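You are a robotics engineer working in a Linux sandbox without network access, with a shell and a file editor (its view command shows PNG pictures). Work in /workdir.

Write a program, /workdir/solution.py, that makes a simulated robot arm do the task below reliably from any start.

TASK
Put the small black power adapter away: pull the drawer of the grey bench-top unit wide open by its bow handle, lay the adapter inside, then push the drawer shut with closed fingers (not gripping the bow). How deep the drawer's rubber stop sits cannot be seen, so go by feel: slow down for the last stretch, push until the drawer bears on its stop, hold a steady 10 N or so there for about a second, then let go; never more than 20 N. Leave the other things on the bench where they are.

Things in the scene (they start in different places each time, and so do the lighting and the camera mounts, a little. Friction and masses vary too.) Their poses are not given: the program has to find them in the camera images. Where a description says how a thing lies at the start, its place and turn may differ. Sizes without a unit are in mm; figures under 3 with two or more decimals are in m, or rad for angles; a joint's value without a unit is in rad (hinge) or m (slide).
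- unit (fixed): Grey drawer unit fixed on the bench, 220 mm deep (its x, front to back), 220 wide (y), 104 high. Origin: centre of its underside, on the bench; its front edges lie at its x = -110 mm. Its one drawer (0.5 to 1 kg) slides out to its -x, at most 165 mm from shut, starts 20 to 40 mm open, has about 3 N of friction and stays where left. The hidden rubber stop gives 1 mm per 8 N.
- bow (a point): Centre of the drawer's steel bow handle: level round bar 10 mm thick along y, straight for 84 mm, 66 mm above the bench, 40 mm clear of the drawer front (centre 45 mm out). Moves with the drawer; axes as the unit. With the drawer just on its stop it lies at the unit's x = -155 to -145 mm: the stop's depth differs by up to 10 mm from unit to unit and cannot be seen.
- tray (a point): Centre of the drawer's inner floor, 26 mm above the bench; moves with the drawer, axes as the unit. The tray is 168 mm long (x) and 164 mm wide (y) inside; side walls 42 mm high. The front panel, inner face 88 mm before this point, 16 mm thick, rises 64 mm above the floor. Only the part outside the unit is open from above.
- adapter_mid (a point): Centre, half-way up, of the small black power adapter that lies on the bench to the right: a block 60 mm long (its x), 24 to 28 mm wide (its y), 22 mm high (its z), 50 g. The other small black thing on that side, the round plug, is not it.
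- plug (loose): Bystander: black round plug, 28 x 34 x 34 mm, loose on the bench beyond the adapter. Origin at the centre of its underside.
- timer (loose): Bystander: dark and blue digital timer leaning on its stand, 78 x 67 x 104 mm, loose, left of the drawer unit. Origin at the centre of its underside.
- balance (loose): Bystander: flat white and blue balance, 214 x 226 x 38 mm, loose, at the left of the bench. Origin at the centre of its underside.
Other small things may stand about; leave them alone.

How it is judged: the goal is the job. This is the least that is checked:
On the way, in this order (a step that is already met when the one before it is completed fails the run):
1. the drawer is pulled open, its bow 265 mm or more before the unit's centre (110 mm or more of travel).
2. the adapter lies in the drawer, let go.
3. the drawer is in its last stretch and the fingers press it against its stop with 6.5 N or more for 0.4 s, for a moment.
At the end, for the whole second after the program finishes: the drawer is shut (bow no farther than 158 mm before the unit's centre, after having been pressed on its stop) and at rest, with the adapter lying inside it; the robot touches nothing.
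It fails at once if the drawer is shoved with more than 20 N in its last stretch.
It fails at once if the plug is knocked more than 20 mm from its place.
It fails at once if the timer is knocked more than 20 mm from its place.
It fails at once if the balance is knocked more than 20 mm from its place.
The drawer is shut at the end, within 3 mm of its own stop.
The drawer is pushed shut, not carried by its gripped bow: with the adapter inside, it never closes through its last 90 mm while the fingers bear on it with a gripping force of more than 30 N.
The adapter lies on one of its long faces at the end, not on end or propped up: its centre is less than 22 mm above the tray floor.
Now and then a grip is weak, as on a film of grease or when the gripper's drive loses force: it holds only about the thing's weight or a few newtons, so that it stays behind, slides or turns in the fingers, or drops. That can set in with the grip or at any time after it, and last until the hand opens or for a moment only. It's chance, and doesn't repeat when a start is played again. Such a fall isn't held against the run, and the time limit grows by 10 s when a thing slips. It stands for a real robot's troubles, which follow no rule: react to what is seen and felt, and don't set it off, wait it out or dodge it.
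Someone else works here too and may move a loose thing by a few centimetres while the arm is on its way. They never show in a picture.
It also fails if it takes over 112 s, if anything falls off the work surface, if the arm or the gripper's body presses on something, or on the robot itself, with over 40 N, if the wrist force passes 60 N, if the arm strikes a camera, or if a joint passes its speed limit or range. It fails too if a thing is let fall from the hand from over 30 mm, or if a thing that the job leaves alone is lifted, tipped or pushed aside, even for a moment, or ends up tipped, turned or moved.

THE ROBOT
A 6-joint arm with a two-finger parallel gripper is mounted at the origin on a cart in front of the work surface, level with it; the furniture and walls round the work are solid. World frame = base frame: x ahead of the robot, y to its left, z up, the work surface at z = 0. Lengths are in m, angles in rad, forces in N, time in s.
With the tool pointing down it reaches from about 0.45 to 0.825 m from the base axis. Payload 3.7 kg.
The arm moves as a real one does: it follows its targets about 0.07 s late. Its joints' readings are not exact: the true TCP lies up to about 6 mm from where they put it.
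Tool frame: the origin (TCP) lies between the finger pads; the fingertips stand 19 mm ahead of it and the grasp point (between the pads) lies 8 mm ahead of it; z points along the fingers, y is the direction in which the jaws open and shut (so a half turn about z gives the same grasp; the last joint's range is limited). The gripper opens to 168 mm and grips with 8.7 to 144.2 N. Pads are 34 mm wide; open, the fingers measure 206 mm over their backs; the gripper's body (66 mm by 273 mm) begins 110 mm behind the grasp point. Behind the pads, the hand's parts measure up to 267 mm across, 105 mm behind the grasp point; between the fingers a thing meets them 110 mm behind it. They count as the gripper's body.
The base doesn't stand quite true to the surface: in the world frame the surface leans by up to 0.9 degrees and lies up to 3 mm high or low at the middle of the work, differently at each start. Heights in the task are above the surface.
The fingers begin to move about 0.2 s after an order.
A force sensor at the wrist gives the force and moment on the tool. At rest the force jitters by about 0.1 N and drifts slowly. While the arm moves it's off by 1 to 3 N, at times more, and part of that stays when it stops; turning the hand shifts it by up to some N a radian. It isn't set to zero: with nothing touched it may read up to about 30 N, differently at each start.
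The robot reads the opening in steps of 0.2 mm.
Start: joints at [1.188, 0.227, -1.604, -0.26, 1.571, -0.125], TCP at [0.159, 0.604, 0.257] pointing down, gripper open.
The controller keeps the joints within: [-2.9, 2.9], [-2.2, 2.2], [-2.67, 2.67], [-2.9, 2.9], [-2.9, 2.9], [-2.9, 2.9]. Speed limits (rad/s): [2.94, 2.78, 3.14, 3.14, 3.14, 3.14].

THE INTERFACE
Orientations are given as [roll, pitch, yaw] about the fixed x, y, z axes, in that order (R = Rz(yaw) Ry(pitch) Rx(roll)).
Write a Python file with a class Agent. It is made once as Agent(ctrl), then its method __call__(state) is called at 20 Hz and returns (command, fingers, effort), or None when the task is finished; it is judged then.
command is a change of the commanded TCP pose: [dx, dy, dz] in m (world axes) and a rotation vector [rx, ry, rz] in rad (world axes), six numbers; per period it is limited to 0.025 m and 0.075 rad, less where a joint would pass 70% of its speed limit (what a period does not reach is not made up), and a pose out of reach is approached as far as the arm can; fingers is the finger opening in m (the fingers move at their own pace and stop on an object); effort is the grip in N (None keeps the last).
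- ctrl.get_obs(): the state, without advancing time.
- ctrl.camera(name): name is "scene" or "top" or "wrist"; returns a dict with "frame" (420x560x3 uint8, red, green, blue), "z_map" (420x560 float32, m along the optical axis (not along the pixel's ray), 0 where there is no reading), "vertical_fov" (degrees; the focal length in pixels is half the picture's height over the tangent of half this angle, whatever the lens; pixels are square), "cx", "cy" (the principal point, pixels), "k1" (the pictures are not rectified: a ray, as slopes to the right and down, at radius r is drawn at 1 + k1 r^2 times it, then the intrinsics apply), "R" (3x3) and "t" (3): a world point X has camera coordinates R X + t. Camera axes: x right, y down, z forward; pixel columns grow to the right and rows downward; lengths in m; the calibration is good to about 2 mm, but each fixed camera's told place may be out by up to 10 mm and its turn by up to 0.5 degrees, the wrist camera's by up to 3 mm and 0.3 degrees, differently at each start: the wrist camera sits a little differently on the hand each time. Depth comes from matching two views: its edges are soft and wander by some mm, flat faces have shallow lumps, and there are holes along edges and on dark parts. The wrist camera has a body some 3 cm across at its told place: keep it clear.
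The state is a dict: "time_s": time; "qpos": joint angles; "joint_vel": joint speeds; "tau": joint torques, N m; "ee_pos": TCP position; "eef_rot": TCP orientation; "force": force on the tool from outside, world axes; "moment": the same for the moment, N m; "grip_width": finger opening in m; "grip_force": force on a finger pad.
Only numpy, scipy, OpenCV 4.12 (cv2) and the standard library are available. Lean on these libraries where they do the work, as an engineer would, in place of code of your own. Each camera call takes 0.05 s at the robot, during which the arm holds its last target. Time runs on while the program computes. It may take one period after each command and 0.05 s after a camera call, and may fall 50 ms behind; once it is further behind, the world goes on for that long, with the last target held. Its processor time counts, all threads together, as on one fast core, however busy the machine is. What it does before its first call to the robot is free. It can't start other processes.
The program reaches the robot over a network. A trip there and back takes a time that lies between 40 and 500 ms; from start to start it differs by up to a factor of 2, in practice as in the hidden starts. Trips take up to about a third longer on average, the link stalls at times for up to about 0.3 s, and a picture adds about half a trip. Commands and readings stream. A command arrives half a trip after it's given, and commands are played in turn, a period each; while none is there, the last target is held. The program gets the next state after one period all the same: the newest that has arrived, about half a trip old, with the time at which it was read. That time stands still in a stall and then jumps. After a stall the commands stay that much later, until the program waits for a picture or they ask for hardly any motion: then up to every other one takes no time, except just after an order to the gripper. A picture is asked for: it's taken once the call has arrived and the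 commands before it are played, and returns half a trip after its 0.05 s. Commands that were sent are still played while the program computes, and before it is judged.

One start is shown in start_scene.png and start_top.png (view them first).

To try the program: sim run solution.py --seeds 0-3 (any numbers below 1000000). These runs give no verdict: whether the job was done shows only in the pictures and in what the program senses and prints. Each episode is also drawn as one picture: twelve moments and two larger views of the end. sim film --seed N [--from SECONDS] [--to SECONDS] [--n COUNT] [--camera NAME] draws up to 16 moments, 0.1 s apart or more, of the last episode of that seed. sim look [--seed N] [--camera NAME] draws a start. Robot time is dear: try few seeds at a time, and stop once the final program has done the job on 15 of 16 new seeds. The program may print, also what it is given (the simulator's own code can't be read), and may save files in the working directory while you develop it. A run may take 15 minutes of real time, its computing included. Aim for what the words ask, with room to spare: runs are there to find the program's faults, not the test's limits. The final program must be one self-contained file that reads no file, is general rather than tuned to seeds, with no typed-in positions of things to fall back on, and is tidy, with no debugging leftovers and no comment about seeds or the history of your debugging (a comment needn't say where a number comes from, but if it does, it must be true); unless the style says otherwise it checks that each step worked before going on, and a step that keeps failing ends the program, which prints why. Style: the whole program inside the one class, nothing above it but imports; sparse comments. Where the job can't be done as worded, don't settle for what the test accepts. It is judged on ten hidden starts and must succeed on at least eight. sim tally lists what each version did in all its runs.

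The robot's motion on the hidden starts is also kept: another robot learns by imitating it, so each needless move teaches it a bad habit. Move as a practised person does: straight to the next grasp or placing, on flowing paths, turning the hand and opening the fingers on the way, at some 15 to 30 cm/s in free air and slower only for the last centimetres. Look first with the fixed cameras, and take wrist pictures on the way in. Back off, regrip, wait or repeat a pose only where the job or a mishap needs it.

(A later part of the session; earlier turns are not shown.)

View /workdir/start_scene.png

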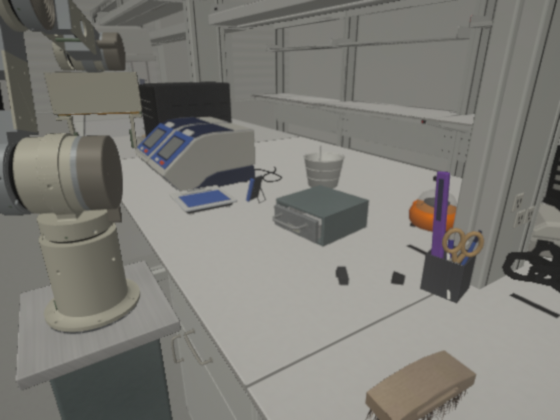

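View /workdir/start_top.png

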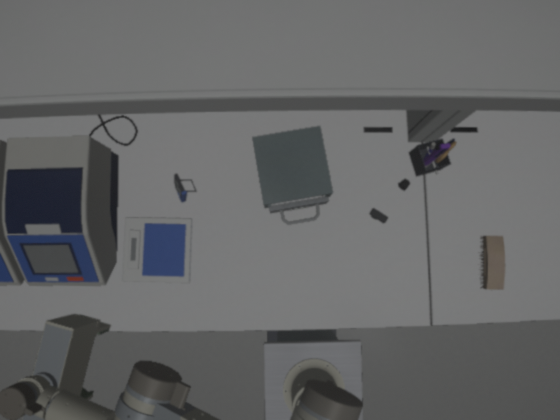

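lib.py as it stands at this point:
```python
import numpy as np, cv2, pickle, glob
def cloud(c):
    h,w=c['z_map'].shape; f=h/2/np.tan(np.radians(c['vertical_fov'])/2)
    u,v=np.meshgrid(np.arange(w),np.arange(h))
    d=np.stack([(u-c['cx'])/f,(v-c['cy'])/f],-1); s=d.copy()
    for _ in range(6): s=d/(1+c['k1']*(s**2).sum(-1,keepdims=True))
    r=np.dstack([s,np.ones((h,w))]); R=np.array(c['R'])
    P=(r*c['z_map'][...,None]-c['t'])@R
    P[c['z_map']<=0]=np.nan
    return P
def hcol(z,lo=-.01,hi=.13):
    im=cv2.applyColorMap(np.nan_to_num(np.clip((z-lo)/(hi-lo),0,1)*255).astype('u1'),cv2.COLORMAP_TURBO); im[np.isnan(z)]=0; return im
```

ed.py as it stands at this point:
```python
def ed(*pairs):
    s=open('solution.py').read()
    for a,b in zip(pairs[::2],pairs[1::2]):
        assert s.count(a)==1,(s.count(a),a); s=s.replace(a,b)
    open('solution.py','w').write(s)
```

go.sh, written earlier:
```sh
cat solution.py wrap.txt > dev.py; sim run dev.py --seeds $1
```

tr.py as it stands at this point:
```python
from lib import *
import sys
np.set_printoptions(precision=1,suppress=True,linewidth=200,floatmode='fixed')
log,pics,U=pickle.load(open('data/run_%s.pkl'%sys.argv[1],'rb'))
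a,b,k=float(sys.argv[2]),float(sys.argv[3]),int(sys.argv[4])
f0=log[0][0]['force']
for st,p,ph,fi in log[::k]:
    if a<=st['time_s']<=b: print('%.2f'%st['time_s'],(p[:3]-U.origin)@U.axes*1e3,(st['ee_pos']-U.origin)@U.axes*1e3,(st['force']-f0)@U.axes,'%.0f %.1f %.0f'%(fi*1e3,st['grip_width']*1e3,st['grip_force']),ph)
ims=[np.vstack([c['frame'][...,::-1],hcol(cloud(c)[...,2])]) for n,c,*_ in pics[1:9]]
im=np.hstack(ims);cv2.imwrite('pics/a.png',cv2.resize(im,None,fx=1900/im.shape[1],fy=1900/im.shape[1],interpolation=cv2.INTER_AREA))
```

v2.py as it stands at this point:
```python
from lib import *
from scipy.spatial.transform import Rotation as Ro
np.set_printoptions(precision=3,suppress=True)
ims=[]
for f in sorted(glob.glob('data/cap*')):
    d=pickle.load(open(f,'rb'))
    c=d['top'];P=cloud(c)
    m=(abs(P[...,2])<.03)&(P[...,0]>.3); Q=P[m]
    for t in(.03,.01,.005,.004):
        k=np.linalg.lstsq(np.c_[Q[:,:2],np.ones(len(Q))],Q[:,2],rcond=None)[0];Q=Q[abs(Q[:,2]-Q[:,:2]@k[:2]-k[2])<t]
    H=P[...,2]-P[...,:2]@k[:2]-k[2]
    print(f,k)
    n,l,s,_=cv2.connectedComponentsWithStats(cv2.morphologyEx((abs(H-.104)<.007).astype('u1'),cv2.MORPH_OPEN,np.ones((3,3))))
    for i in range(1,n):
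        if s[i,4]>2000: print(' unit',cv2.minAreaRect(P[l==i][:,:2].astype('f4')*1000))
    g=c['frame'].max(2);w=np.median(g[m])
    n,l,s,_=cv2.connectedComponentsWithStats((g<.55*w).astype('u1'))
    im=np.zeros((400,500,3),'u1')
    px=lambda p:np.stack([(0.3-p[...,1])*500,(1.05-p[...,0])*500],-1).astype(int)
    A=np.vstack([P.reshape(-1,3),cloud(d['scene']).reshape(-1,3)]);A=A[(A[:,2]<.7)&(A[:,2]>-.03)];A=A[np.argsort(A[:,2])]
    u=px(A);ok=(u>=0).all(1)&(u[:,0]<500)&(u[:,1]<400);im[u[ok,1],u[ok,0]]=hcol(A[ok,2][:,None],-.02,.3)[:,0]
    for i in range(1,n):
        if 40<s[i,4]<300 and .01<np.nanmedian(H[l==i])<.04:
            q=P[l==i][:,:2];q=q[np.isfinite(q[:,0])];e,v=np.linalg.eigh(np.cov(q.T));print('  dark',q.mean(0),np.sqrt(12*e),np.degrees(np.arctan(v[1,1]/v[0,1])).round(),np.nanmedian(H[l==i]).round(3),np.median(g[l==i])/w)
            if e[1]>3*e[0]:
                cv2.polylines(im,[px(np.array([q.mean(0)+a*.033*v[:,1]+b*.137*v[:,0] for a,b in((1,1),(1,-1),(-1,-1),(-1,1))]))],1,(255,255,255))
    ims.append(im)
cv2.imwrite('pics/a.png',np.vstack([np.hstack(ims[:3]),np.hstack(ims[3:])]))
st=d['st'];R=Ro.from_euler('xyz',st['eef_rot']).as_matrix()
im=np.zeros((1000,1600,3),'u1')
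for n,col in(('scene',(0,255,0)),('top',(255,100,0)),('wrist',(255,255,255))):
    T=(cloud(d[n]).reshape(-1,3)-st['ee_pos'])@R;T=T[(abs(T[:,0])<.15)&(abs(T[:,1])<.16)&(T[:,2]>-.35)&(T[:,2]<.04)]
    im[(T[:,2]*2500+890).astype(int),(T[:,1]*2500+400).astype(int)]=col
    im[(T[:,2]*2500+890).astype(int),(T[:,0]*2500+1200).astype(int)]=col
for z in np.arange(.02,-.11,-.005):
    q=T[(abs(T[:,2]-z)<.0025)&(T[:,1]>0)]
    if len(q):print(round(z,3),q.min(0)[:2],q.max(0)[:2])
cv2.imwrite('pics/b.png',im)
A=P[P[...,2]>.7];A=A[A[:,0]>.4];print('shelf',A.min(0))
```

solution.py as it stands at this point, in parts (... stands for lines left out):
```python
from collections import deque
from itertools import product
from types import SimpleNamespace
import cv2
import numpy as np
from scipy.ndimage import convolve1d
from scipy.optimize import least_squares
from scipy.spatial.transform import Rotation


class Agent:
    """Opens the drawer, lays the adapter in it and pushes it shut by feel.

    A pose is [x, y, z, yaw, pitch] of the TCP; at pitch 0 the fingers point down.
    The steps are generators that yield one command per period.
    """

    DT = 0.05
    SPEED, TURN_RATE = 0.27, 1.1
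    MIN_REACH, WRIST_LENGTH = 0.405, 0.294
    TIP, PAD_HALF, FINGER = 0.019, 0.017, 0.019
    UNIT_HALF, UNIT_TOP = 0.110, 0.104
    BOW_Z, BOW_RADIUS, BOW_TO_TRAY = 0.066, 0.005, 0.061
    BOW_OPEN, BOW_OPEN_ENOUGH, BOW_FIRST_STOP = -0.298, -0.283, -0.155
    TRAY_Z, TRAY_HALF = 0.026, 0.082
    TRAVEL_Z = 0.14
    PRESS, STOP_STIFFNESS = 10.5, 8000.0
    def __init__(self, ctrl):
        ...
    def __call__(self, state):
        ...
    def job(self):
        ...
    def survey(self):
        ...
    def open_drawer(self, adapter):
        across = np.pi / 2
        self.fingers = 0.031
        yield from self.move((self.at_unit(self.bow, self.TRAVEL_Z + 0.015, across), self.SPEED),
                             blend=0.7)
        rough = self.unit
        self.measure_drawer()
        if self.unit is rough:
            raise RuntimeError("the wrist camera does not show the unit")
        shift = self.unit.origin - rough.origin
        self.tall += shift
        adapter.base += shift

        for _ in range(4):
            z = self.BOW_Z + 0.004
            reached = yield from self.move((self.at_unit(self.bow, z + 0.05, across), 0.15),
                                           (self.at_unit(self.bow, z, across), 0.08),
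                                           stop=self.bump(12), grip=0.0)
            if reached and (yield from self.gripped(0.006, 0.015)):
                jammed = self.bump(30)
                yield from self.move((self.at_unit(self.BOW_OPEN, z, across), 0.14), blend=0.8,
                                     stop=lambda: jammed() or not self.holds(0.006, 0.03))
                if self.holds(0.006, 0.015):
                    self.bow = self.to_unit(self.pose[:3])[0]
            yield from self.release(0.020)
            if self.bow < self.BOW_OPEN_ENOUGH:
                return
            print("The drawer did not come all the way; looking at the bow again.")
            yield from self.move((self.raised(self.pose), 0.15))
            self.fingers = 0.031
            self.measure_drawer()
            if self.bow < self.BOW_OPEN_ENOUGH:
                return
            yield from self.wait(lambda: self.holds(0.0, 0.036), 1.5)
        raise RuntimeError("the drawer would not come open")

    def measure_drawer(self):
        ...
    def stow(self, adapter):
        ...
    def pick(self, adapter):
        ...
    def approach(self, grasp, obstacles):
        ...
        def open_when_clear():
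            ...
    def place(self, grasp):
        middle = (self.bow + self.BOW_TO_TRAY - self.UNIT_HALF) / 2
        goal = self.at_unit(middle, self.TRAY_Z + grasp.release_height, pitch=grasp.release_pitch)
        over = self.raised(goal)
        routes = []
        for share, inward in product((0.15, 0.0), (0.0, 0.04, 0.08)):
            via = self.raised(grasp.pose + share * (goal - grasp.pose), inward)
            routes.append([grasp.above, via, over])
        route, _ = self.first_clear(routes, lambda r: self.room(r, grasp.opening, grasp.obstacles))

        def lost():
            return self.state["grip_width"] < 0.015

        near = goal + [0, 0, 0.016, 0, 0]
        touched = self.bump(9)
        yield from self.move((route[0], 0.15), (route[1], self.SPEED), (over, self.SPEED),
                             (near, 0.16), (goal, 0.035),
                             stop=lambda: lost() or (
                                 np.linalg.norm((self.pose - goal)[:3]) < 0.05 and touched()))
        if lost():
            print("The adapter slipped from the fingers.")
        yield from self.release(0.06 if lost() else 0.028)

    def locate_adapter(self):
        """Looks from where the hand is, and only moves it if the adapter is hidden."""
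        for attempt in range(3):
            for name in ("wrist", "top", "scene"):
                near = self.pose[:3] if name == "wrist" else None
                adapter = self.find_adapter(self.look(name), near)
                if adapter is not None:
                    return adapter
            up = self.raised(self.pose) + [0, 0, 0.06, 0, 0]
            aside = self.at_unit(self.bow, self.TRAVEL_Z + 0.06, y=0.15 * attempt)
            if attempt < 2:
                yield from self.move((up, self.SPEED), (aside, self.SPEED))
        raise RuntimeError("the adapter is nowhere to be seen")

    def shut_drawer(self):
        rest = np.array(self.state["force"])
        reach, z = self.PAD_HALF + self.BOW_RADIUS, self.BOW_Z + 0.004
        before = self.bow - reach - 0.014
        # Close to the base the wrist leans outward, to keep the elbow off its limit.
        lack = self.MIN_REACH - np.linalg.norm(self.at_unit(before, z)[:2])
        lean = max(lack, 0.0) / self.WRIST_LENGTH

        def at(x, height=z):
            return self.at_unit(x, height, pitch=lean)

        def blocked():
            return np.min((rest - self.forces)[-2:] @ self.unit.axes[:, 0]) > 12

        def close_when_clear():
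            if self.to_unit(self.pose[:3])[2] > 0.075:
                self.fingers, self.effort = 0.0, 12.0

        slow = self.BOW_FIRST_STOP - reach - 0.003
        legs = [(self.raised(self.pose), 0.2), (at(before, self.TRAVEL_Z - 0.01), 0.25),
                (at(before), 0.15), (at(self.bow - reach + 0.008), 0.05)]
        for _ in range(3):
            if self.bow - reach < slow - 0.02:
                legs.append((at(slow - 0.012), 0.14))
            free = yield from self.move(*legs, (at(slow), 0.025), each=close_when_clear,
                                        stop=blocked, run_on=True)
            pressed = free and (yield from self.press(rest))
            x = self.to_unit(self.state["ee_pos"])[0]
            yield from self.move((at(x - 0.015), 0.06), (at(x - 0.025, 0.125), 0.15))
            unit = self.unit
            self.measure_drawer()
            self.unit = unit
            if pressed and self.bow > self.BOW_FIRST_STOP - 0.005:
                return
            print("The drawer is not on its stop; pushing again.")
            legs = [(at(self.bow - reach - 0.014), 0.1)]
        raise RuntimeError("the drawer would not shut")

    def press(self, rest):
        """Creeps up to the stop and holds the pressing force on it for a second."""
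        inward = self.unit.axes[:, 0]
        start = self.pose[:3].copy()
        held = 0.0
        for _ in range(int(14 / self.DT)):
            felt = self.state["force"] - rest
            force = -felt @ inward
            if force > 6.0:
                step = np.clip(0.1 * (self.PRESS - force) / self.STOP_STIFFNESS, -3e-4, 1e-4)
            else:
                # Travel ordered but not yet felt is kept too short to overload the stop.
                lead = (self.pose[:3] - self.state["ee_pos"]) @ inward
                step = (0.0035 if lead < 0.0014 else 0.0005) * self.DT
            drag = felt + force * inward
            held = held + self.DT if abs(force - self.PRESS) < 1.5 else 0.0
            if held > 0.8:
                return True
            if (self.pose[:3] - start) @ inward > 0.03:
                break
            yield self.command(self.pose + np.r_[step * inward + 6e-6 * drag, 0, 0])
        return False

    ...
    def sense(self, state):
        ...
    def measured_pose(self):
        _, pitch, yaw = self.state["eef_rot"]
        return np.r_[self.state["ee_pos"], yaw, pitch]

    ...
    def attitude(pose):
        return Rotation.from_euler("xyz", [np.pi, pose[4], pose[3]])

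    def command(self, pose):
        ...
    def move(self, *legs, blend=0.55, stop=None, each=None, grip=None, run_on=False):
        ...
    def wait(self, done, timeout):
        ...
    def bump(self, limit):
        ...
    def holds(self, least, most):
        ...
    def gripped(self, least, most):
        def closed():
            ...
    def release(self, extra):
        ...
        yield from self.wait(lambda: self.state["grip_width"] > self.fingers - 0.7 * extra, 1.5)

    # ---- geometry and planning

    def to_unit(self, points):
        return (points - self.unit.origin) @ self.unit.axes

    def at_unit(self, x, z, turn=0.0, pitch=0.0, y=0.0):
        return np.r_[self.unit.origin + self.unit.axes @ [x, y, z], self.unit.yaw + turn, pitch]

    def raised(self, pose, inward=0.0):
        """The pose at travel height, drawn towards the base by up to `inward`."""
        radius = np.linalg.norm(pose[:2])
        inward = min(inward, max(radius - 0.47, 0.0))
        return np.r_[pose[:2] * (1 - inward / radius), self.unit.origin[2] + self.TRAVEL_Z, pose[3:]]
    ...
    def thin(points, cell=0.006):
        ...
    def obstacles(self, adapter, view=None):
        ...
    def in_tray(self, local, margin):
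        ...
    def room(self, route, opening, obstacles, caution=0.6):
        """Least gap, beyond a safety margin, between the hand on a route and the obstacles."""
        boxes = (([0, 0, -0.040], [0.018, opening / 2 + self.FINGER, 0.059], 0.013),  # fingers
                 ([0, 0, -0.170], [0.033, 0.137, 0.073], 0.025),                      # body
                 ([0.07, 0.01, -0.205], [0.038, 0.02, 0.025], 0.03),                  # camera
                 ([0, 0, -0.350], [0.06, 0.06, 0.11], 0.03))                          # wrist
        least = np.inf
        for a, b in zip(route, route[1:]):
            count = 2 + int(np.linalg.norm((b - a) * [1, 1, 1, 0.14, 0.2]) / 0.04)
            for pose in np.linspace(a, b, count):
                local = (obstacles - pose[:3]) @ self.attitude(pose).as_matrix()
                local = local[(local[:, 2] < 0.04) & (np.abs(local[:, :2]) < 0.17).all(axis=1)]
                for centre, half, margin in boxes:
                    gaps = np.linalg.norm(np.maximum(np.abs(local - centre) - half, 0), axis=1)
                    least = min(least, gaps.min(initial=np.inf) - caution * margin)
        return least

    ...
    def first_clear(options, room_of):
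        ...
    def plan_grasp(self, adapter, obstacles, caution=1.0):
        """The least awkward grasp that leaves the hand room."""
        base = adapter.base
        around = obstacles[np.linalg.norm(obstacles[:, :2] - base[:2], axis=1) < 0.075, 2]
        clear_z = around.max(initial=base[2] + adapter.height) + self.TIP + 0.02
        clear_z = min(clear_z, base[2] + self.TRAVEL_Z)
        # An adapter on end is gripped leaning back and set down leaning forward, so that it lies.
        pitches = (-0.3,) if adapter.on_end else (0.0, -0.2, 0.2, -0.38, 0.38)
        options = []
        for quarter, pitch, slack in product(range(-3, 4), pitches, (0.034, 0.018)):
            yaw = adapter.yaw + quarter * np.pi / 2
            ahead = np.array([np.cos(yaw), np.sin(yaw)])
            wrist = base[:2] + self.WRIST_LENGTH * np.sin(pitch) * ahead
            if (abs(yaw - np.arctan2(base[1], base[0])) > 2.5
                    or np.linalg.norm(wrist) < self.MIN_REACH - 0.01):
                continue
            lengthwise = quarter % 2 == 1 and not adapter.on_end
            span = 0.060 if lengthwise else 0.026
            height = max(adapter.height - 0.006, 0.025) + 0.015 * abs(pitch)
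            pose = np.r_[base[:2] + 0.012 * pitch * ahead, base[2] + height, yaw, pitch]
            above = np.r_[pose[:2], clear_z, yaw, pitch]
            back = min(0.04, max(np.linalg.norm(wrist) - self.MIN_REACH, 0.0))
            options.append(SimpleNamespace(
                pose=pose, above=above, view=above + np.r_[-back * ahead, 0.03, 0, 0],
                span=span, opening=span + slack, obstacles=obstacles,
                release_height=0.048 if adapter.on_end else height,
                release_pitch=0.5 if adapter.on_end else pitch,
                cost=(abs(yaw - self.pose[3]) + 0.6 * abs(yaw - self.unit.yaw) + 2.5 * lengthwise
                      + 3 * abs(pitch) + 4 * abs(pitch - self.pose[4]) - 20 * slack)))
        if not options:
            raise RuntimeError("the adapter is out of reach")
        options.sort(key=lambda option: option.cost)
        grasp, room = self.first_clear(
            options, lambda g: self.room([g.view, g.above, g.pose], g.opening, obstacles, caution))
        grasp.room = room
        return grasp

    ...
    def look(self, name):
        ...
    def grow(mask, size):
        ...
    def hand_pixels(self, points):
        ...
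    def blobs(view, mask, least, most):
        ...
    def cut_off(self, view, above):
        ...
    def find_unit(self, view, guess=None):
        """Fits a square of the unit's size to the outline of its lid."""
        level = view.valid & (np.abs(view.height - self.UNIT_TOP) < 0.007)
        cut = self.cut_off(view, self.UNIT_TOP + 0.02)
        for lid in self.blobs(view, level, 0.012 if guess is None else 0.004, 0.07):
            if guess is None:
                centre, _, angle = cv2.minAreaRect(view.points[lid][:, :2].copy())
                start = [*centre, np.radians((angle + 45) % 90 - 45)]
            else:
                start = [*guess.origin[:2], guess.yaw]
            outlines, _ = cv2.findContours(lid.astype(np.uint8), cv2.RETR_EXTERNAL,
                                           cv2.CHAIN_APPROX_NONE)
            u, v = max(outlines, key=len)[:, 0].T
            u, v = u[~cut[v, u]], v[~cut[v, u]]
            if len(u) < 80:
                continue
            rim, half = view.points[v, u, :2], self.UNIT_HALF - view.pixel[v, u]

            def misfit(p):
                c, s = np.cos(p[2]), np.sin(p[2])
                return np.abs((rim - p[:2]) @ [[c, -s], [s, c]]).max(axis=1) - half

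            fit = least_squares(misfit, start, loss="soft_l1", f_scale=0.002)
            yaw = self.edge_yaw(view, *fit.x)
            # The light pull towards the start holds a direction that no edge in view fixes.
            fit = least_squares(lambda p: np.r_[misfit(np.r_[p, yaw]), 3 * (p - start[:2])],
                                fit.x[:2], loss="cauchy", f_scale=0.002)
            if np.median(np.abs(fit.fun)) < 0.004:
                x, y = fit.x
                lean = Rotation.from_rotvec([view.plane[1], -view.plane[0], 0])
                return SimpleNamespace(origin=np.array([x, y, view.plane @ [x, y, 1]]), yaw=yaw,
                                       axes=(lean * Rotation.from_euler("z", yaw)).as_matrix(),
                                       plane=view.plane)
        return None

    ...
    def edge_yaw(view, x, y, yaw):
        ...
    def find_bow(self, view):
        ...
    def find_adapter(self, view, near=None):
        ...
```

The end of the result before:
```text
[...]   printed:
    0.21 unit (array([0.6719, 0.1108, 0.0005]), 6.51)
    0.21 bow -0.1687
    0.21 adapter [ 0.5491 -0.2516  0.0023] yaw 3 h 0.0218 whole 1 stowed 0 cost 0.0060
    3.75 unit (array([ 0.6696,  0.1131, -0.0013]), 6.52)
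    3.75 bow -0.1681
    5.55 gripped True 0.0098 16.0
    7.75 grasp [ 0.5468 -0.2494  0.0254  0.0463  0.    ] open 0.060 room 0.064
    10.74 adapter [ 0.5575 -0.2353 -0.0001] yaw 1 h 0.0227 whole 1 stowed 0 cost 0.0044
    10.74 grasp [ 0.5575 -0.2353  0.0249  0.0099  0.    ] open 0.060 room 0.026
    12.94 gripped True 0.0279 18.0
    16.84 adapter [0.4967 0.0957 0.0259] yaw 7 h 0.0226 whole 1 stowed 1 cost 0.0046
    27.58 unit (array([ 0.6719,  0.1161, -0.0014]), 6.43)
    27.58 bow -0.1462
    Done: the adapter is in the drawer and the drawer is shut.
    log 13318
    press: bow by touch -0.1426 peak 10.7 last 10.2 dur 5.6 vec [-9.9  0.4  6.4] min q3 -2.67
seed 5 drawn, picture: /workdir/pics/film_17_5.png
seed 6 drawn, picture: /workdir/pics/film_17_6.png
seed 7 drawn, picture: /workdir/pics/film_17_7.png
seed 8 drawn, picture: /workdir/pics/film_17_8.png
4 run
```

```bash
cd /workdir; python3 tr.py 40530 6.4 8.4 2; python3 tr.py 40530 17.5 22 3;  python3 tr.py 67896 25 27 2; python3 - <<'E'
from lib import *
np.set_printoptions(precision=2,suppress=True)
for t in('13318','40530'):
  log,pics,U=pickle.load(open('data/run_%s.pkl'%t,'rb'))
  print([(round(l[0]['time_s'],1),l[0]['qpos'][2].round(3).item()) for l in log[::2] if l[0]['qpos'][2]<-2.62])
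c=pics[0][1];cv2.imwrite('pics/b.png',np.hstack([c['frame'][...,::-1],hcol(cloud(c)[...,2],-.04,.13)]))
exec(open('solution.py').read())
class C:
    def get_obs(s): return pics[0][2]
    def camera(s,n): return c
a=Agent(C());a.sense(pics[0][2]);a.pose=a.measured_pose();v=a.look('top');print(v.plane)
lv=v.valid&(abs(v.height-.104)<.007)
for b in a.blobs(v,lv,.002,1):print((v.pixel[b]**2).sum(),np.median(v.height[b]),cv2.minAreaRect(v.points[b][:,:2].copy()),cv2.minAreaRect(v.points[b][:,:2]*1000))
E
```

View /workdir/pics/b.png

View /workdir/pics/film_17_7.png

```text
6.46 [-255.9    0.0   70.0] [-218.5    0.4   70.3] [4.8 2.1 3.2] 0 9.8 15 open_drawer/move
6.56 [-268.9    0.0   70.0] [-232.0    0.6   70.3] [4.2 2.9 2.6] 0 9.8 15 open_drawer/move
6.66 [-280.2    0.0   70.0] [-246.1    0.7   70.3] [4.5 3.1 2.0] 0 9.8 15 open_drawer/move
6.76 [-288.7   -0.0   70.0] [-260.0    0.8   70.3] [4.0 3.0 0.5] 0 9.8 15 open_drawer/move
6.87 [-294.2    0.0   70.0] [-273.6    1.0   70.4] [ 3.4  3.9 -4.3] 0 9.8 15 open_drawer/move
6.95 [-296.9    0.0   70.0] [-282.6    1.0   70.4] [ 2.5  4.1 -4.6] 0 9.8 15 open_drawer/move
7.05 [-297.9    0.0   70.0] [-289.8    1.2   70.6] [ -1.1   2.6 -16.6] 0 9.8 15 open_drawer/move
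7.16 [-298.0    0.0   70.0] [-292.7    1.4   70.9] [  2.4  -1.4 -20.2] 0 9.8 15 open_drawer/move
7.26 [-298.0    0.0   70.0] [-293.7    1.4   70.8] [  2.7  -2.8 -19.0] 30 9.8 15 open_drawer/release/wait
7.37 [-298.0    0.0   70.0] [-293.9    1.4   70.9] [  2.9  -2.8 -21.2] 30 9.8 15 open_drawer/release/wait
7.46 [-298.0    0.0   70.0] [-293.7    1.5   71.0] [  2.2  -3.1 -23.3] 30 9.8 15 open_drawer/release/wait
7.57 [-298.0    0.0   70.0] [-293.6    1.5   71.1] [  1.6  -3.7 -26.2] 30 9.8 15 open_drawer/release/wait
7.66 [-298.0    0.0   70.2] [-291.2    2.6   73.2] [0.6 0.6 0.3] 30 17.1 0 stow/pick/approach/move
7.77 [-298.0    0.0   72.7] [-290.1    2.8   74.3] [-0.2  0.1  0.0] 30 28.2 0 stow/pick/approach/move
7.85 [-297.9    0.1   81.9] [-290.1    2.8   74.3] [-0.1  0.2 -0.0] 30 29.4 0 stow/pick/approach/move
7.96 [-297.6   -0.3   99.1] [-290.6    2.7   74.2] [0.4 0.1 0.2] 30 29.9 0 stow/pick/approach/move
8.05 [-295.9   -4.3  119.0] [-293.0    2.4   75.1] [-0.4  0.0 -1.8] 30 29.9 0 stow/pick/approach/move
8.16 [-291.5  -15.5  133.8] [-294.7    2.3   84.7] [-0.5  0.1 -3.3] 60 29.9 0 stow/pick/approach/move
8.25 [-284.2  -34.6  140.4] [-293.4    2.1  102.6] [-0.7  0.3 -1.6] 60 29.9 0 stow/pick/approach/move
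8.36 [-275.0  -58.6  142.0] [-287.8   -2.3  128.7] [-0.3  1.9  0.8] 60 29.9 0 stow/pick/approach/move
17.57 [-260.5    0.5  135.0] [-195.1   -0.4  136.6] [ 1.8 -0.3  1.4] 0 26.2 0 shut_drawer/move
17.72 [-296.9    0.2  131.9] [-229.1   -0.6  136.8] [ 0.6 -0.2  0.1] 0 3.9 0 shut_drawer/move
17.86 [-323.6    0.1  123.7] [-264.9   -0.8  134.0] [-0.4 -0.5 -0.8] 0 0.5 0 shut_drawer/move
18.02 [-333.3    0.0  106.3] [-303.6   -0.8  130.9] [-0.5 -0.6  1.0] 0 0.5 0 shut_drawer/move
18.18 [-333.4    0.0   85.9] [-325.3   -0.5  122.1] [-1.5 -0.2  0.8] 0 0.5 0 shut_drawer/move
18.32 [-330.2   -0.0   73.3] [-332.8   -0.4  103.1] [-1.0 -0.4  0.3] 0 0.5 0 shut_drawer/move
18.47 [-323.7   -0.0   70.1] [-334.5   -0.7   80.8] [-0.7 -0.0 -0.9] 0 0.5 0 shut_drawer/move
18.62 [-315.0   -0.0   70.0] [-332.3   -0.6   67.9] [-0.3 -0.4 -1.7] 0 0.5 0 shut_drawer/move
18.77 [-301.1    0.0   70.0] [-324.0   -0.2   67.3] [-0.2 -0.3 -0.3] 0 0.5 0 shut_drawer/move
18.93 [-281.8    0.0   70.0] [-312.6    0.1   69.3] [-7.9 -0.1  3.4] 0 0.5 3 shut_drawer/move
19.05 [-260.9    0.0   70.0] [-300.4    0.0   69.2] [-4.8 -2.3  3.5] 0 0.5 2 shut_drawer/move
19.22 [-239.9   -0.0   70.0] [-278.3   -0.1   69.0] [-3.2 -2.7  5.6] 0 0.5 3 shut_drawer/move
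19.38 [-219.0   -0.0   70.0] [-255.7   -0.3   68.9] [-4.2 -3.2  6.0] 0 0.5 3 shut_drawer/move
19.52 [-200.9   -0.0   70.0] [-234.8   -0.4   68.9] [-4.8 -3.1  5.7] 0 0.5 3 shut_drawer/move
19.67 [-190.3    0.0   70.0] [-215.3   -0.5   68.8] [-3.7 -3.5  4.5] 0 0.5 3 shut_drawer/move
19.82 [-185.6    0.0   70.0] [-198.3   -0.4   68.4] [-2.6 -2.3  4.8] 0 0.5 2 shut_drawer/move
19.98 [-182.2    0.0   70.0] [-189.3   -0.3   68.2] [-2.7 -2.6  2.6] 0 0.5 2 shut_drawer/move
20.12 [-180.4    0.0   70.0] [-186.0   -0.2   68.5] [-3.6 -1.4 -1.5] 0 0.5 1 shut_drawer/move
20.27 [-180.0   -0.0   70.0] [-182.5   -0.1   68.8] [-2.9 -1.6 -1.3] 0 0.5 1 shut_drawer/press
20.42 [-179.6   -0.0   70.0] [-180.8   -0.1   68.7] [-3.0 -1.5  0.4] 0 0.5 1 shut_drawer/press
20.57 [-179.1   -0.1   70.0] [-180.6   -0.1   68.7] [-3.0 -1.6  0.3] 0 0.5 1 shut_drawer/press
20.73 [-178.7   -0.1   70.0] [-180.2   -0.1   68.7] [-3.3 -1.3 -0.1] 0 0.5 1 shut_drawer/press
20.87 [-178.2   -0.1   70.0] [-179.6   -0.1   68.7] [-3.1 -1.1  1.1] 0 0.5 2 shut_drawer/press
21.02 [-177.7   -0.1   70.0] [-179.2   -0.2   68.7] [-3.2 -0.9  1.1] 0 0.5 2 shut_drawer/press
21.17 [-177.2   -0.1   70.0] [-178.7   -0.2   68.7] [-3.3 -0.8  1.5] 0 0.5 2 shut_drawer/press
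21.32 [-176.6   -0.1   70.1] [-178.2   -0.2   68.7] [-3.3 -0.8  1.6] 0 0.5 2 shut_drawer/press
21.48 [-176.1   -0.1   70.1] [-177.6   -0.2   68.7] [-3.3 -0.7  1.8] 0 0.5 2 shut_drawer/press
21.62 [-175.6   -0.1   70.1] [-177.1   -0.2   68.7] [-3.3 -0.4  1.4] 0 0.5 2 shut_drawer/press
21.77 [-175.2   -0.1   70.2] [-176.7   -0.2   68.7] [-3.1 -0.5  1.4] 0 0.5 2 shut_drawer/press
21.93 [-174.7   -0.1   70.2] [-176.1   -0.2   68.7] [-3.1 -0.5  1.1] 0 0.5 2 shut_drawer/press
25.03 [-167.2   -0.2   70.2] [-168.0    0.3   71.2] [-3.1 -0.6  0.1] 0 0.5 2 shut_drawer/press
25.13 [-166.9   -0.2   70.2] [-167.7    0.3   71.2] [-2.8 -0.5  0.3] 0 0.5 2 shut_drawer/press
25.24 [-166.5   -0.2   70.2] [-167.3    0.3   71.2] [-3.1 -0.5  0.4] 0 0.5 2 shut_drawer/press
25.34 [-166.2   -0.2   70.2] [-166.9    0.3   71.2] [-3.0 -0.6  0.5] 0 0.5 2 shut_drawer/press
25.43 [-165.8   -0.2   70.2] [-166.6    0.3   71.1] [-4.1 -0.4  1.2] 0 0.5 2 shut_drawer/press
25.54 [-165.6   -0.2   70.3] [-166.4    0.3   71.1] [-6.1 -0.9  2.9] 0 0.5 3 shut_drawer/press
25.64 [-165.5   -0.2   70.3] [-166.1    0.3   71.1] [-8.0 -1.0  4.3] 0 0.5 4 shut_drawer/press
25.74 [-165.5   -0.2   70.4] [-165.8    0.3   71.0] [-9.8 -1.2  5.8] 0 0.5 5 shut_drawer/press
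25.83 [-165.5   -0.2   70.5] [-165.7    0.3   71.0] [-10.2  -1.5   6.4] 0 0.5 5 shut_drawer/press
25.94 [-165.5   -0.2   70.5] [-165.7    0.3   71.0] [-10.3  -1.4   6.2] 0 0.5 5 shut_drawer/press
26.01 [-165.5   -0.2   70.6] [-165.7    0.3   71.0] [-10.2  -1.1   6.3] 0 0.5 5 shut_drawer/press
26.13 [-165.5   -0.3   70.7] [-165.7    0.3   71.0] [-10.3  -1.1   6.6] 0 0.5 5 shut_drawer/press
26.23 [-165.5   -0.3   70.8] [-165.7    0.3   71.0] [-10.1  -1.0   6.8] 0 0.5 5 shut_drawer/press
26.33 [-165.5   -0.3   70.9] [-165.7    0.3   71.0] [-10.1  -0.8   7.0] 0 0.5 5 shut_drawer/press
26.44 [-165.5   -0.3   70.9] [-165.7    0.3   71.0] [-10.1  -0.7   7.2] 0 0.5 5 shut_drawer/move
26.53 [-166.1   -0.3   70.9] [-165.7    0.3   71.0] [-10.0  -0.7   7.5] 0 0.5 5 shut_drawer/move
26.63 [-168.1   -0.2   70.7] [-165.8    0.3   71.0] [-10.0  -0.7   7.7] 0 0.5 5 shut_drawer/move
26.73 [-172.0   -0.2   71.0] [-165.7    0.3   71.1] [-9.9 -0.8  5.0] 0 0.5 5 shut_drawer/move
26.83 [-176.8   -0.1   73.5] [-166.4    0.2   71.1] [-3.1  1.0  2.2] 0 0.5 2 shut_drawer/move
26.93 [-181.1   -0.0   80.4] [-168.6   -0.1   71.3] [ 0.8 -0.3 -0.1] 0 0.5 0 shut_drawer/move
[(7.0, -2.638), (7.2, -2.657), (7.2, -2.666), (7.3, -2.67), (7.5, -2.671), (7.5, -2.671), (7.7, -2.671), (7.8, -2.671), (7.8, -2.671), (8.0, -2.671), (8.0, -2.671), (8.2, -2.668), (8.2, -2.652), (8.3, -2.626)]
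[(6.9, -2.632), (7.0, -2.658), (7.0, -2.675), (7.2, -2.675), (7.3, -2.675), (7.4, -2.674), (7.5, -2.674), (7.6, -2.674), (7.7, -2.671), (7.8, -2.67), (7.8, -2.67), (8.0, -2.67), (8.1, -2.667), (8.2, -2.651), (8.2, -2.625)]
[ 0.01  0.01 -0.01]
0.04191573166173953 0.103817604 ((0.6619152426719666, 0.056646302342414856), (0.21409368515014648, 0.2143341451883316), 83.9577407836914) ((661.915283203125, 56.64629364013672), (214.09368896484375, 214.33404541015625), 83.95771026611328)
```

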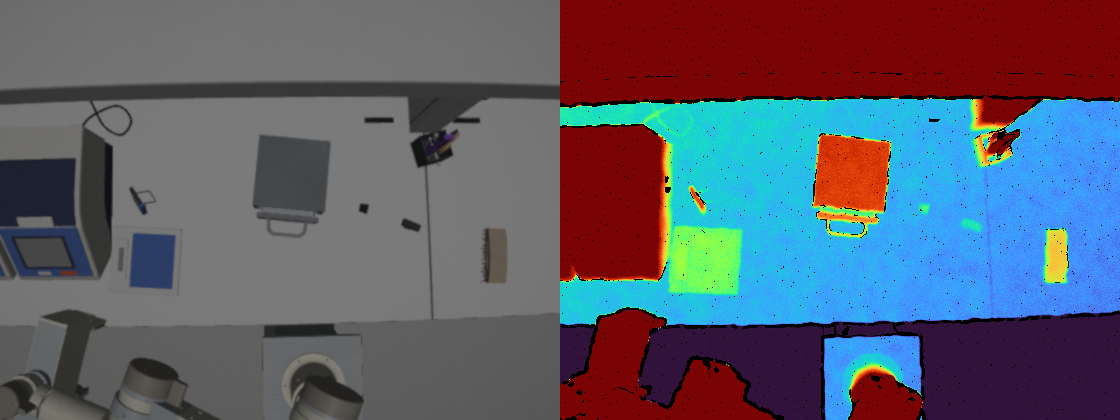

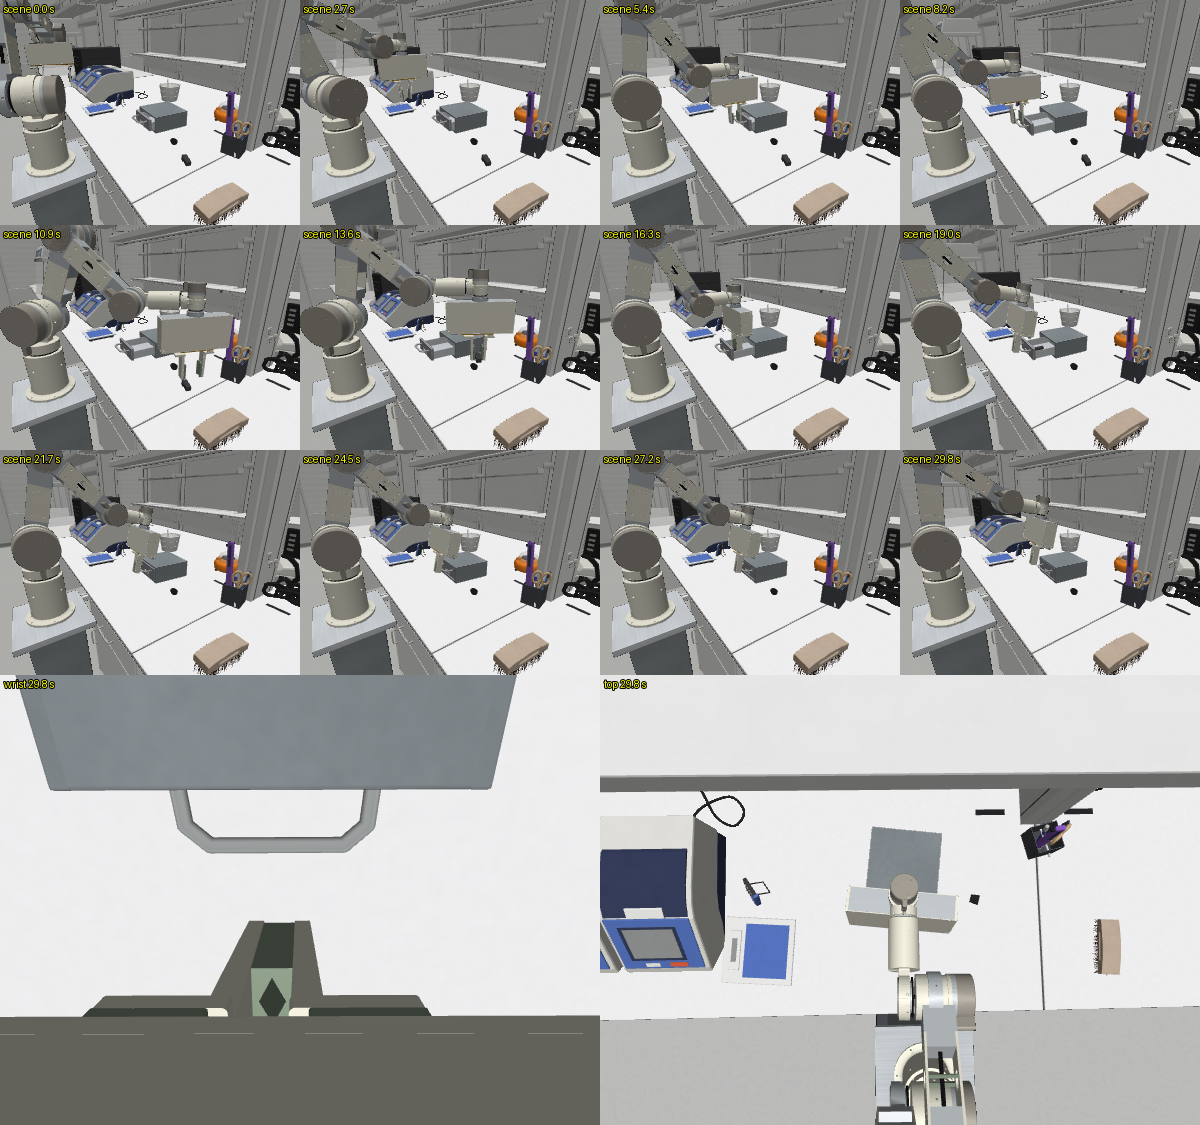

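```bash
cd /workdir; cat > off2.py <<'E'
from lib import *
np.set_printoptions(precision=4,suppress=True)
src=open('solution.py').read().replace("            if np.median(np.abs(fit.fun))","            print('  n',len(u),np.array(start),fit.x,round(yaw,4),np.percentile(fit.fun,[10,50,90]),np.median(abs(fit.fun)).round(4))\n            if np.median(np.abs(fit.fun))")
exec(src)
for f in sorted(glob.glob('data/run*')):
  log,pics,U=pickle.load(open(f,'rb'));print(f)
  w=[p for p in pics if p[0]=='wrist']
  for n,c,st,u,b in (pics[0],w[0],w[-1]):
    class C:
        def get_obs(s): return st
        def camera(s,n): return c
    a=Agent(C());a.sense(st);a.pose=a.measured_pose();a.unit=u;a.find_unit(a.look(n),u)
E
python3 off2.py
```

```text
data/run_01314.pkl
  n 269 [ 0.7528  0.1252 -0.1715] [0.7536 0.1253] -0.1655 [-0.0071 -0.0031 -0.0001] 0.0031
  n 396 [ 0.7538  0.1255 -0.1655] [0.7433 0.1173] -0.1661 [-0.0007  0.0001  0.0005] 0.0003
  n 605 [ 0.7433  0.1173 -0.1661] [0.7434 0.1202] -0.1661 [-0.0009 -0.0001  0.0009] 0.0004
data/run_13318.pkl
  n 289 [0.6719 0.111  0.1183] [0.6719 0.1108] 0.1137 [-0.0073 -0.0026  0.0001] 0.0026
  n 409 [0.6719 0.1108 0.1137] [0.6696 0.1131] 0.1138 [-0.0007  0.      0.0007] 0.0004
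  n 630 [0.6696 0.1131 0.1138] [0.6719 0.1161] 0.1122 [-0.0007 -0.      0.0014] 0.0004
data/run_31115.pkl
  n 272 [0.7302 0.0733 0.0441] [0.7317 0.0736] 0.0345 [-0.0079 -0.0035 -0.0006] 0.0035
  n 396 [0.732  0.0741 0.0345] [0.7289 0.0781] 0.0328 [-0.0007  0.0001  0.0005] 0.0003
  n 583 [0.7288 0.0781 0.0328] [0.7316 0.0793] 0.0318 [-0.0007 -0.      0.0009] 0.0004
data/run_40530.pkl
  n 289 [ 0.6619  0.0566 -0.1055] [0.6621 0.0548] -0.1032 [-0.009  -0.0043 -0.0005] 0.0043
  n 403 [ 0.6584  0.0538 -0.1104] [0.6585 0.0545] -0.107 [-0.0006 -0.      0.0006] 0.0003
  n 624 [ 0.6585  0.0545 -0.107 ] [0.6622 0.0567] -0.1081 [-0.0009 -0.0001  0.0011] 0.0005
data/run_56071.pkl
  n 277 [0.7588 0.0471 0.1787] [0.7589 0.0472] 0.178 [-0.0083 -0.003  -0.0002] 0.003
  n 381 [0.759  0.0472 0.178 ] [0.7604 0.0307] 0.1828 [-0.0005  0.      0.0006] 0.0003
  n 589 [0.7604 0.0307 0.1828] [0.7628 0.0361] 0.1797 [-0.0008 -0.      0.0009] 0.0004
data/run_62088.pkl
  n 280 [ 0.727   0.0718 -0.0894] [0.7277 0.0721] -0.0929 [-0.0081 -0.0037 -0.0008] 0.0037
  n 406 [ 0.7277  0.0721 -0.0929] [0.7247 0.0706] -0.0887 [-0.0005  0.      0.0005] 0.0003
  n 572 [ 0.7247  0.0706 -0.0887] [0.7285 0.0688] -0.0889 [-0.0006 -0.      0.0008] 0.0003
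data/run_67896.pkl
  n 274 [ 0.7206  0.1319 -0.0465] [0.7202 0.1317] -0.0439 [-0.0072 -0.0032 -0.0001] 0.0032
  n 396 [ 0.7202  0.1317 -0.0439] [0.7209 0.1287] -0.0495 [-0.0006 -0.      0.0006] 0.0004
  n 608 [ 0.7209  0.1287 -0.0495] [0.7229 0.1298] -0.0488 [-0.001  -0.0001  0.001 ] 0.0004
data/run_72927.pkl
  n 212 [ 0.7831  0.0023 -0.1807] [0.7866 0.0022] -0.1746 [-0.0078 -0.0032  0.0007] 0.0033
  n 369 [ 0.7864  0.001  -0.1746] [ 0.7899 -0.0038] -0.1653 [-0.0004 -0.0001  0.0005] 0.0003
  n 597 [ 0.7899 -0.0038 -0.1653] [ 0.793  -0.0033] -0.1664 [-0.0006  0.0001  0.0011] 0.0004
data/run_88746.pkl
  n 287 [ 0.7465 -0.0029 -0.2101] [ 0.7493 -0.0022] -0.201 [-0.0097 -0.0037 -0.0001] 0.0038
  n 402 [ 0.7494 -0.002  -0.201 ] [ 0.7388 -0.0065] -0.1928 [-0.0006 -0.      0.0006] 0.0003
  n 606 [ 0.7388 -0.0065 -0.1928] [ 0.7402 -0.0036] -0.1928 [-0.0013 -0.0002  0.0008] 0.0005
```

```bash
cd /workdir; python3 - <<'E'
from ed import ed
ed('[x, y, z, yaw, pitch] of the TCP; at pitch 0 the','[x, y, z, yaw, pitch, roll] of the TCP; with no pitch or roll the',
'''            # The light pull towards the start holds a direction that no edge in view fixes.
            fit = least_squares(lambda p: np.r_[misfit(np.r_[p, yaw]), 3 * (p - start[:2])],
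                                fit.x[:2], loss="cauchy", f_scale=0.002)''','''            fit = least_squares(lambda p: misfit(np.r_[p, yaw]), fit.x[:2], loss="cauchy",
                                f_scale=3 * pixel)''',
'''            rim, half = view.points[v, u, :2], self.UNIT_HALF - view.pixel[v, u]
''','''            rim, pixel = view.points[v, u, :2], float(np.median(view.pixel[v, u]))
            half = self.UNIT_HALF - pixel * (2 if guess is None else 1)
''','np.abs(fit.fun)) < 0.004','np.abs(fit.fun)) < 3 * pixel',
'''        _, pitch, yaw = self.state["eef_rot"]
        return np.r_[self.state["ee_pos"], yaw, pitch]''','''        roll, pitch, yaw = self.state["eef_rot"]
        return np.r_[self.state["ee_pos"], yaw, pitch, roll % (2 * np.pi) - np.pi]''',
'[np.pi, pose[4], pose[3]]','[np.pi + pose[5], pose[4], pose[3]]',
'[0, 0, 0.016, 0, 0]','[0, 0, 0.016, 0, 0, 0]','[0, 0, 0.06, 0, 0]','[0, 0, 0.06, 0, 0, 0]',
'drag, 0, 0]','drag, 0, 0, 0]','0.14, 0.2])','0.14, 0.2, 0.2])',
'+ height, yaw, pitch]','+ height, yaw, pitch, 0]','clear_z, yaw, pitch]','clear_z, yaw, pitch, 0]','0.03, 0, 0]','0.03, 0, 0, 0]',
'''    def at_unit(self, x, z, turn=0.0, pitch=0.0, y=0.0):
        return np.r_[self.unit.origin + self.unit.axes @ [x, y, z], self.unit.yaw + turn, pitch]
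''','''    def at_unit(self, x, z, turn=0.0, pitch=0.0, roll=0.0, y=0.0):
        place = self.unit.origin + self.unit.axes @ [x, y, z]
        return np.r_[place, self.unit.yaw + turn, pitch, roll]

    def lean(self, x):
        """How far the wrist must lean outward at the unit's x to keep the elbow off its limit."""
        lack = self.MIN_REACH - np.linalg.norm(self.at_unit(x, 0.0)[:2])
        return max(lack, 0.0) / self.WRIST_LENGTH
''',
'''        # Close to the base the wrist leans outward, to keep the elbow off its limit.
        lack = self.MIN_REACH - np.linalg.norm(self.at_unit(before, z)[:2])
        lean = max(lack, 0.0) / self.WRIST_LENGTH
''','','pitch=lean)','pitch=self.lean(before))',
'''                yield from self.move((self.at_unit(self.BOW_OPEN, z, across), 0.14), blend=0.8,
''','''                wide_open = self.at_unit(self.BOW_OPEN, z, across, roll=self.lean(self.BOW_OPEN))
                yield from self.move((wide_open, 0.14), blend=0.8,
''',
'''            z = self.BOW_Z + 0.004
            reached = yield from self.move((self.at_unit(self.bow, z + 0.05, across), 0.15),
                                           (self.at_unit(self.bow, z, across), 0.08),
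''','''            z = self.BOW_Z + 0.004
            on_bow = self.at_unit(self.bow, z, across, roll=self.lean(self.bow))
            reached = yield from self.move((on_bow + [0, 0, 0.05, 0, 0, 0], 0.15), (on_bow, 0.08),
''','= 0.405, 0.294','= 0.40, 0.294',
'self.at_unit(self.bow, self.TRAVEL_Z + 0.06, y=0.15 * attempt)','self.at_unit(-0.24, self.TRAVEL_Z + 0.06, y=0.2 * attempt)',
'(at(self.bow - reach + 0.008), 0.05)]','(at(self.bow - reach + 0.010), 0.05)]',
'lead < 0.0014','lead < 0.0016')
s=open('wrap.txt').read()
s=s.replace("s.P('unit',u and","(u is None or g is not None) and s.P('unit',u and")
open('wrap.txt','w').write(s)
E
sh go.sh 7,9,10,11
```

```text
seed 7: ran (26.95 s, 0.16 s of it while the program computed)
  peaks (forces smoothed over 0.04 s; joint_speed as a share of its limit): {'wrist_N': 11.7, 'joint_speed': 0.45}
  printed:
    0.19 bow -0.1874
    0.19 adapter [ 0.5032 -0.3297 -0.0043] yaw 71 h 0.0245 whole 1 stowed 0 cost 0.0045
    3.48 unit (array([0.6587, 0.0545, 0.0025]), -6.12)
    3.48 bow -0.1867
    5.23 gripped True 0.0098 18.1
    7.28 grasp [ 0.5006 -0.3313  0.021   1.2371  0.      0.    ] open 0.060 room inf
    10.14 adapter [ 0.4943 -0.3336 -0.003 ] yaw 68 h 0.0226 whole 1 stowed 0 cost 0.0030
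    10.14 grasp [ 0.4943 -0.3336  0.022   1.1819  0.      0.    ] open 0.060 room inf
    11.93 gripped True 0.0279 18.0
    16.07 adapter [0.486  0.0743 0.0277] yaw -6 h 0.0224 whole 1 stowed 1 cost 0.0046
    25.53 unit (array([0.6622, 0.0567, 0.002 ]), -6.18)
    25.53 bow -0.1506
    Done: the adapter is in the drawer and the drawer is shut.
    log 40530
    press: bow by touch -0.1468 peak 10.0 last 9.7 dur 4.3 vec [-9.5 -0.2  4.6] min q3 -2.60
seed 9: ran (31.57 s, 0.12 s of it while the program computed)
  peaks (forces smoothed over 0.04 s; joint_speed as a share of its limit): {'wrist_N': 13.17, 'joint_speed': 0.34}; upsets: ['adapter was moved 22 mm at 9.7 s']
  printed:
    0.17 bow -0.1629
    0.17 adapter [ 0.4067 -0.3405  0.008 ] yaw -15 h 0.0251 whole 1 stowed 0 cost 0.0114
    4.01 unit (array([ 0.6872, -0.0636, -0.0017]), 6.33)
    4.01 bow -0.1683
    5.81 gripped True 0.0098 14.5
    8.01 grasp [ 0.3998 -0.3474  0.0277 -0.2589  0.      0.    ] open 0.060 room 0.021
    11.11 adapter [ 0.3758 -0.3607  0.0034] yaw -15 h 0.0227 whole 1 stowed 0 cost 0.0051
    11.11 grasp [ 0.3758 -0.3607  0.0284 -0.2634  0.      0.    ] open 0.060 room inf
    12.86 gripped True 0.0279 18.0
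    The adapter slipped from the fingers.
    14.30 adapter [ 0.3741 -0.36    0.0034] yaw -14 h 0.0227 whole 1 stowed 0 cost 0.0050
    The adapter is not lying in the drawer; picking it up again.
    14.30 grasp [ 0.3741 -0.36    0.0284 -0.2507  0.      0.    ] open 0.060 room inf
    15.24 adapter [ 0.3744 -0.3597  0.0035] yaw -15 h 0.0227 whole 1 stowed 0 cost 0.0016
    15.24 grasp [ 0.3744 -0.3597  0.0285 -0.2569  0.      0.    ] open 0.060 room inf
    17.04 gripped True 0.0279 18.0
    20.76 adapter [ 0.5142 -0.0825  0.0267] yaw 6 h 0.0226 whole 1 stowed 1 cost 0.0052
    30.16 unit (array([ 0.6884, -0.0637, -0.001 ]), 6.29)
    30.16 bow -0.1481
    Done: the adapter is in the drawer and the drawer is shut.
    log 70330
    press: bow by touch -0.1468 peak 11.5 last 11.0 dur 4.3 vec [-10.8   0.5   7.4] min q3 -2.61
seed 10: ran (27.57 s, 0.17 s of it while the program computed)
  peaks (forces smoothed over 0.04 s; joint_speed as a share of its limit): {'wrist_N': 12.41, 'joint_speed': 0.46}
  printed:
    0.17 bow -0.1759
    0.17 adapter [ 0.4834 -0.1925 -0.0061] yaw 49 h 0.0238 whole 1 stowed 0 cost 0.0077
    4.08 unit (array([ 0.7363, -0.0743, -0.0044]), -8.03)
    4.08 bow -0.1789
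    5.83 gripped True 0.0098 15.8
    7.98 grasp [ 0.4792 -0.2001  0.0221  0.8519  0.      0.    ] open 0.060 room 0.008
    9.80 adapter [ 0.48   -0.1977 -0.002 ] yaw 50 h 0.0227 whole 1 stowed 0 cost 0.0024
    9.80 grasp [ 0.48   -0.1977  0.023   0.8645  0.      0.    ] open 0.060 room 0.020
    12.60 gripped True 0.0279 16.8
    16.53 adapter [ 0.5652 -0.0464  0.0246] yaw -8 h 0.0226 whole 1 stowed 1 cost 0.0049
    26.14 unit (array([ 0.7401, -0.0695, -0.0038]), -8.06)
    26.14 bow -0.151
    Done: the adapter is in the drawer and the drawer is shut.
    log 41074
    press: bow by touch -0.1458 peak 10.7 last 10.5 dur 4.5 vec [-10.4   0.6   6.7] min q3 -2.58
seed 11: ran (26.24 s, 0.12 s of it while the program computed)
  peaks (forces smoothed over 0.04 s; joint_speed as a share of its limit): {'wrist_N': 12.81, 'joint_speed': 0.37}
  printed:
    0.21 bow -0.192
    0.21 adapter [ 0.5941 -0.3403  0.0005] yaw 74 h 0.0244 whole 1 stowed 0 cost 0.0054
    3.80 unit (array([ 0.6821, -0.0526, -0.0025]), -10.8)
    3.80 bow -0.1917
    5.62 gripped True 0.0098 15.8
    7.75 grasp [ 0.603  -0.3451  0.0271 -0.2798 -0.2     0.    ] open 0.094 room 0.010
    10.81 adapter [ 0.6008 -0.3451 -0.002 ] yaw 71 h 0.0225 whole 1 stowed 0 cost 0.0030
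    10.81 grasp [ 0.5985 -0.3443  0.026  -0.3384 -0.2     0.    ] open 0.094 room 0.030
    12.60 gripped True 0.0598 18.2
    16.48 adapter [ 0.5143 -0.0198  0.0218] yaw 80 h 0.0225 whole 1 stowed 1 cost 0.0033
    24.87 unit (array([ 0.6811, -0.0495, -0.0029]), -10.85)
    24.87 bow -0.1523
    Done: the adapter is in the drawer and the drawer is shut.
    log 19402
    press: bow by touch -0.1508 peak 10.9 last 10.5 dur 3.2 vec [-10.2   0.8   6.8] min q3 -2.62
seed 7 drawn, picture: /workdir/pics/film_21_7.png
seed 9 drawn, picture: /workdir/pics/film_21_9.png
seed 10 drawn, picture: /workdir/pics/film_21_10.png
seed 11 drawn, picture: /workdir/pics/film_21_11.png
4 run
```

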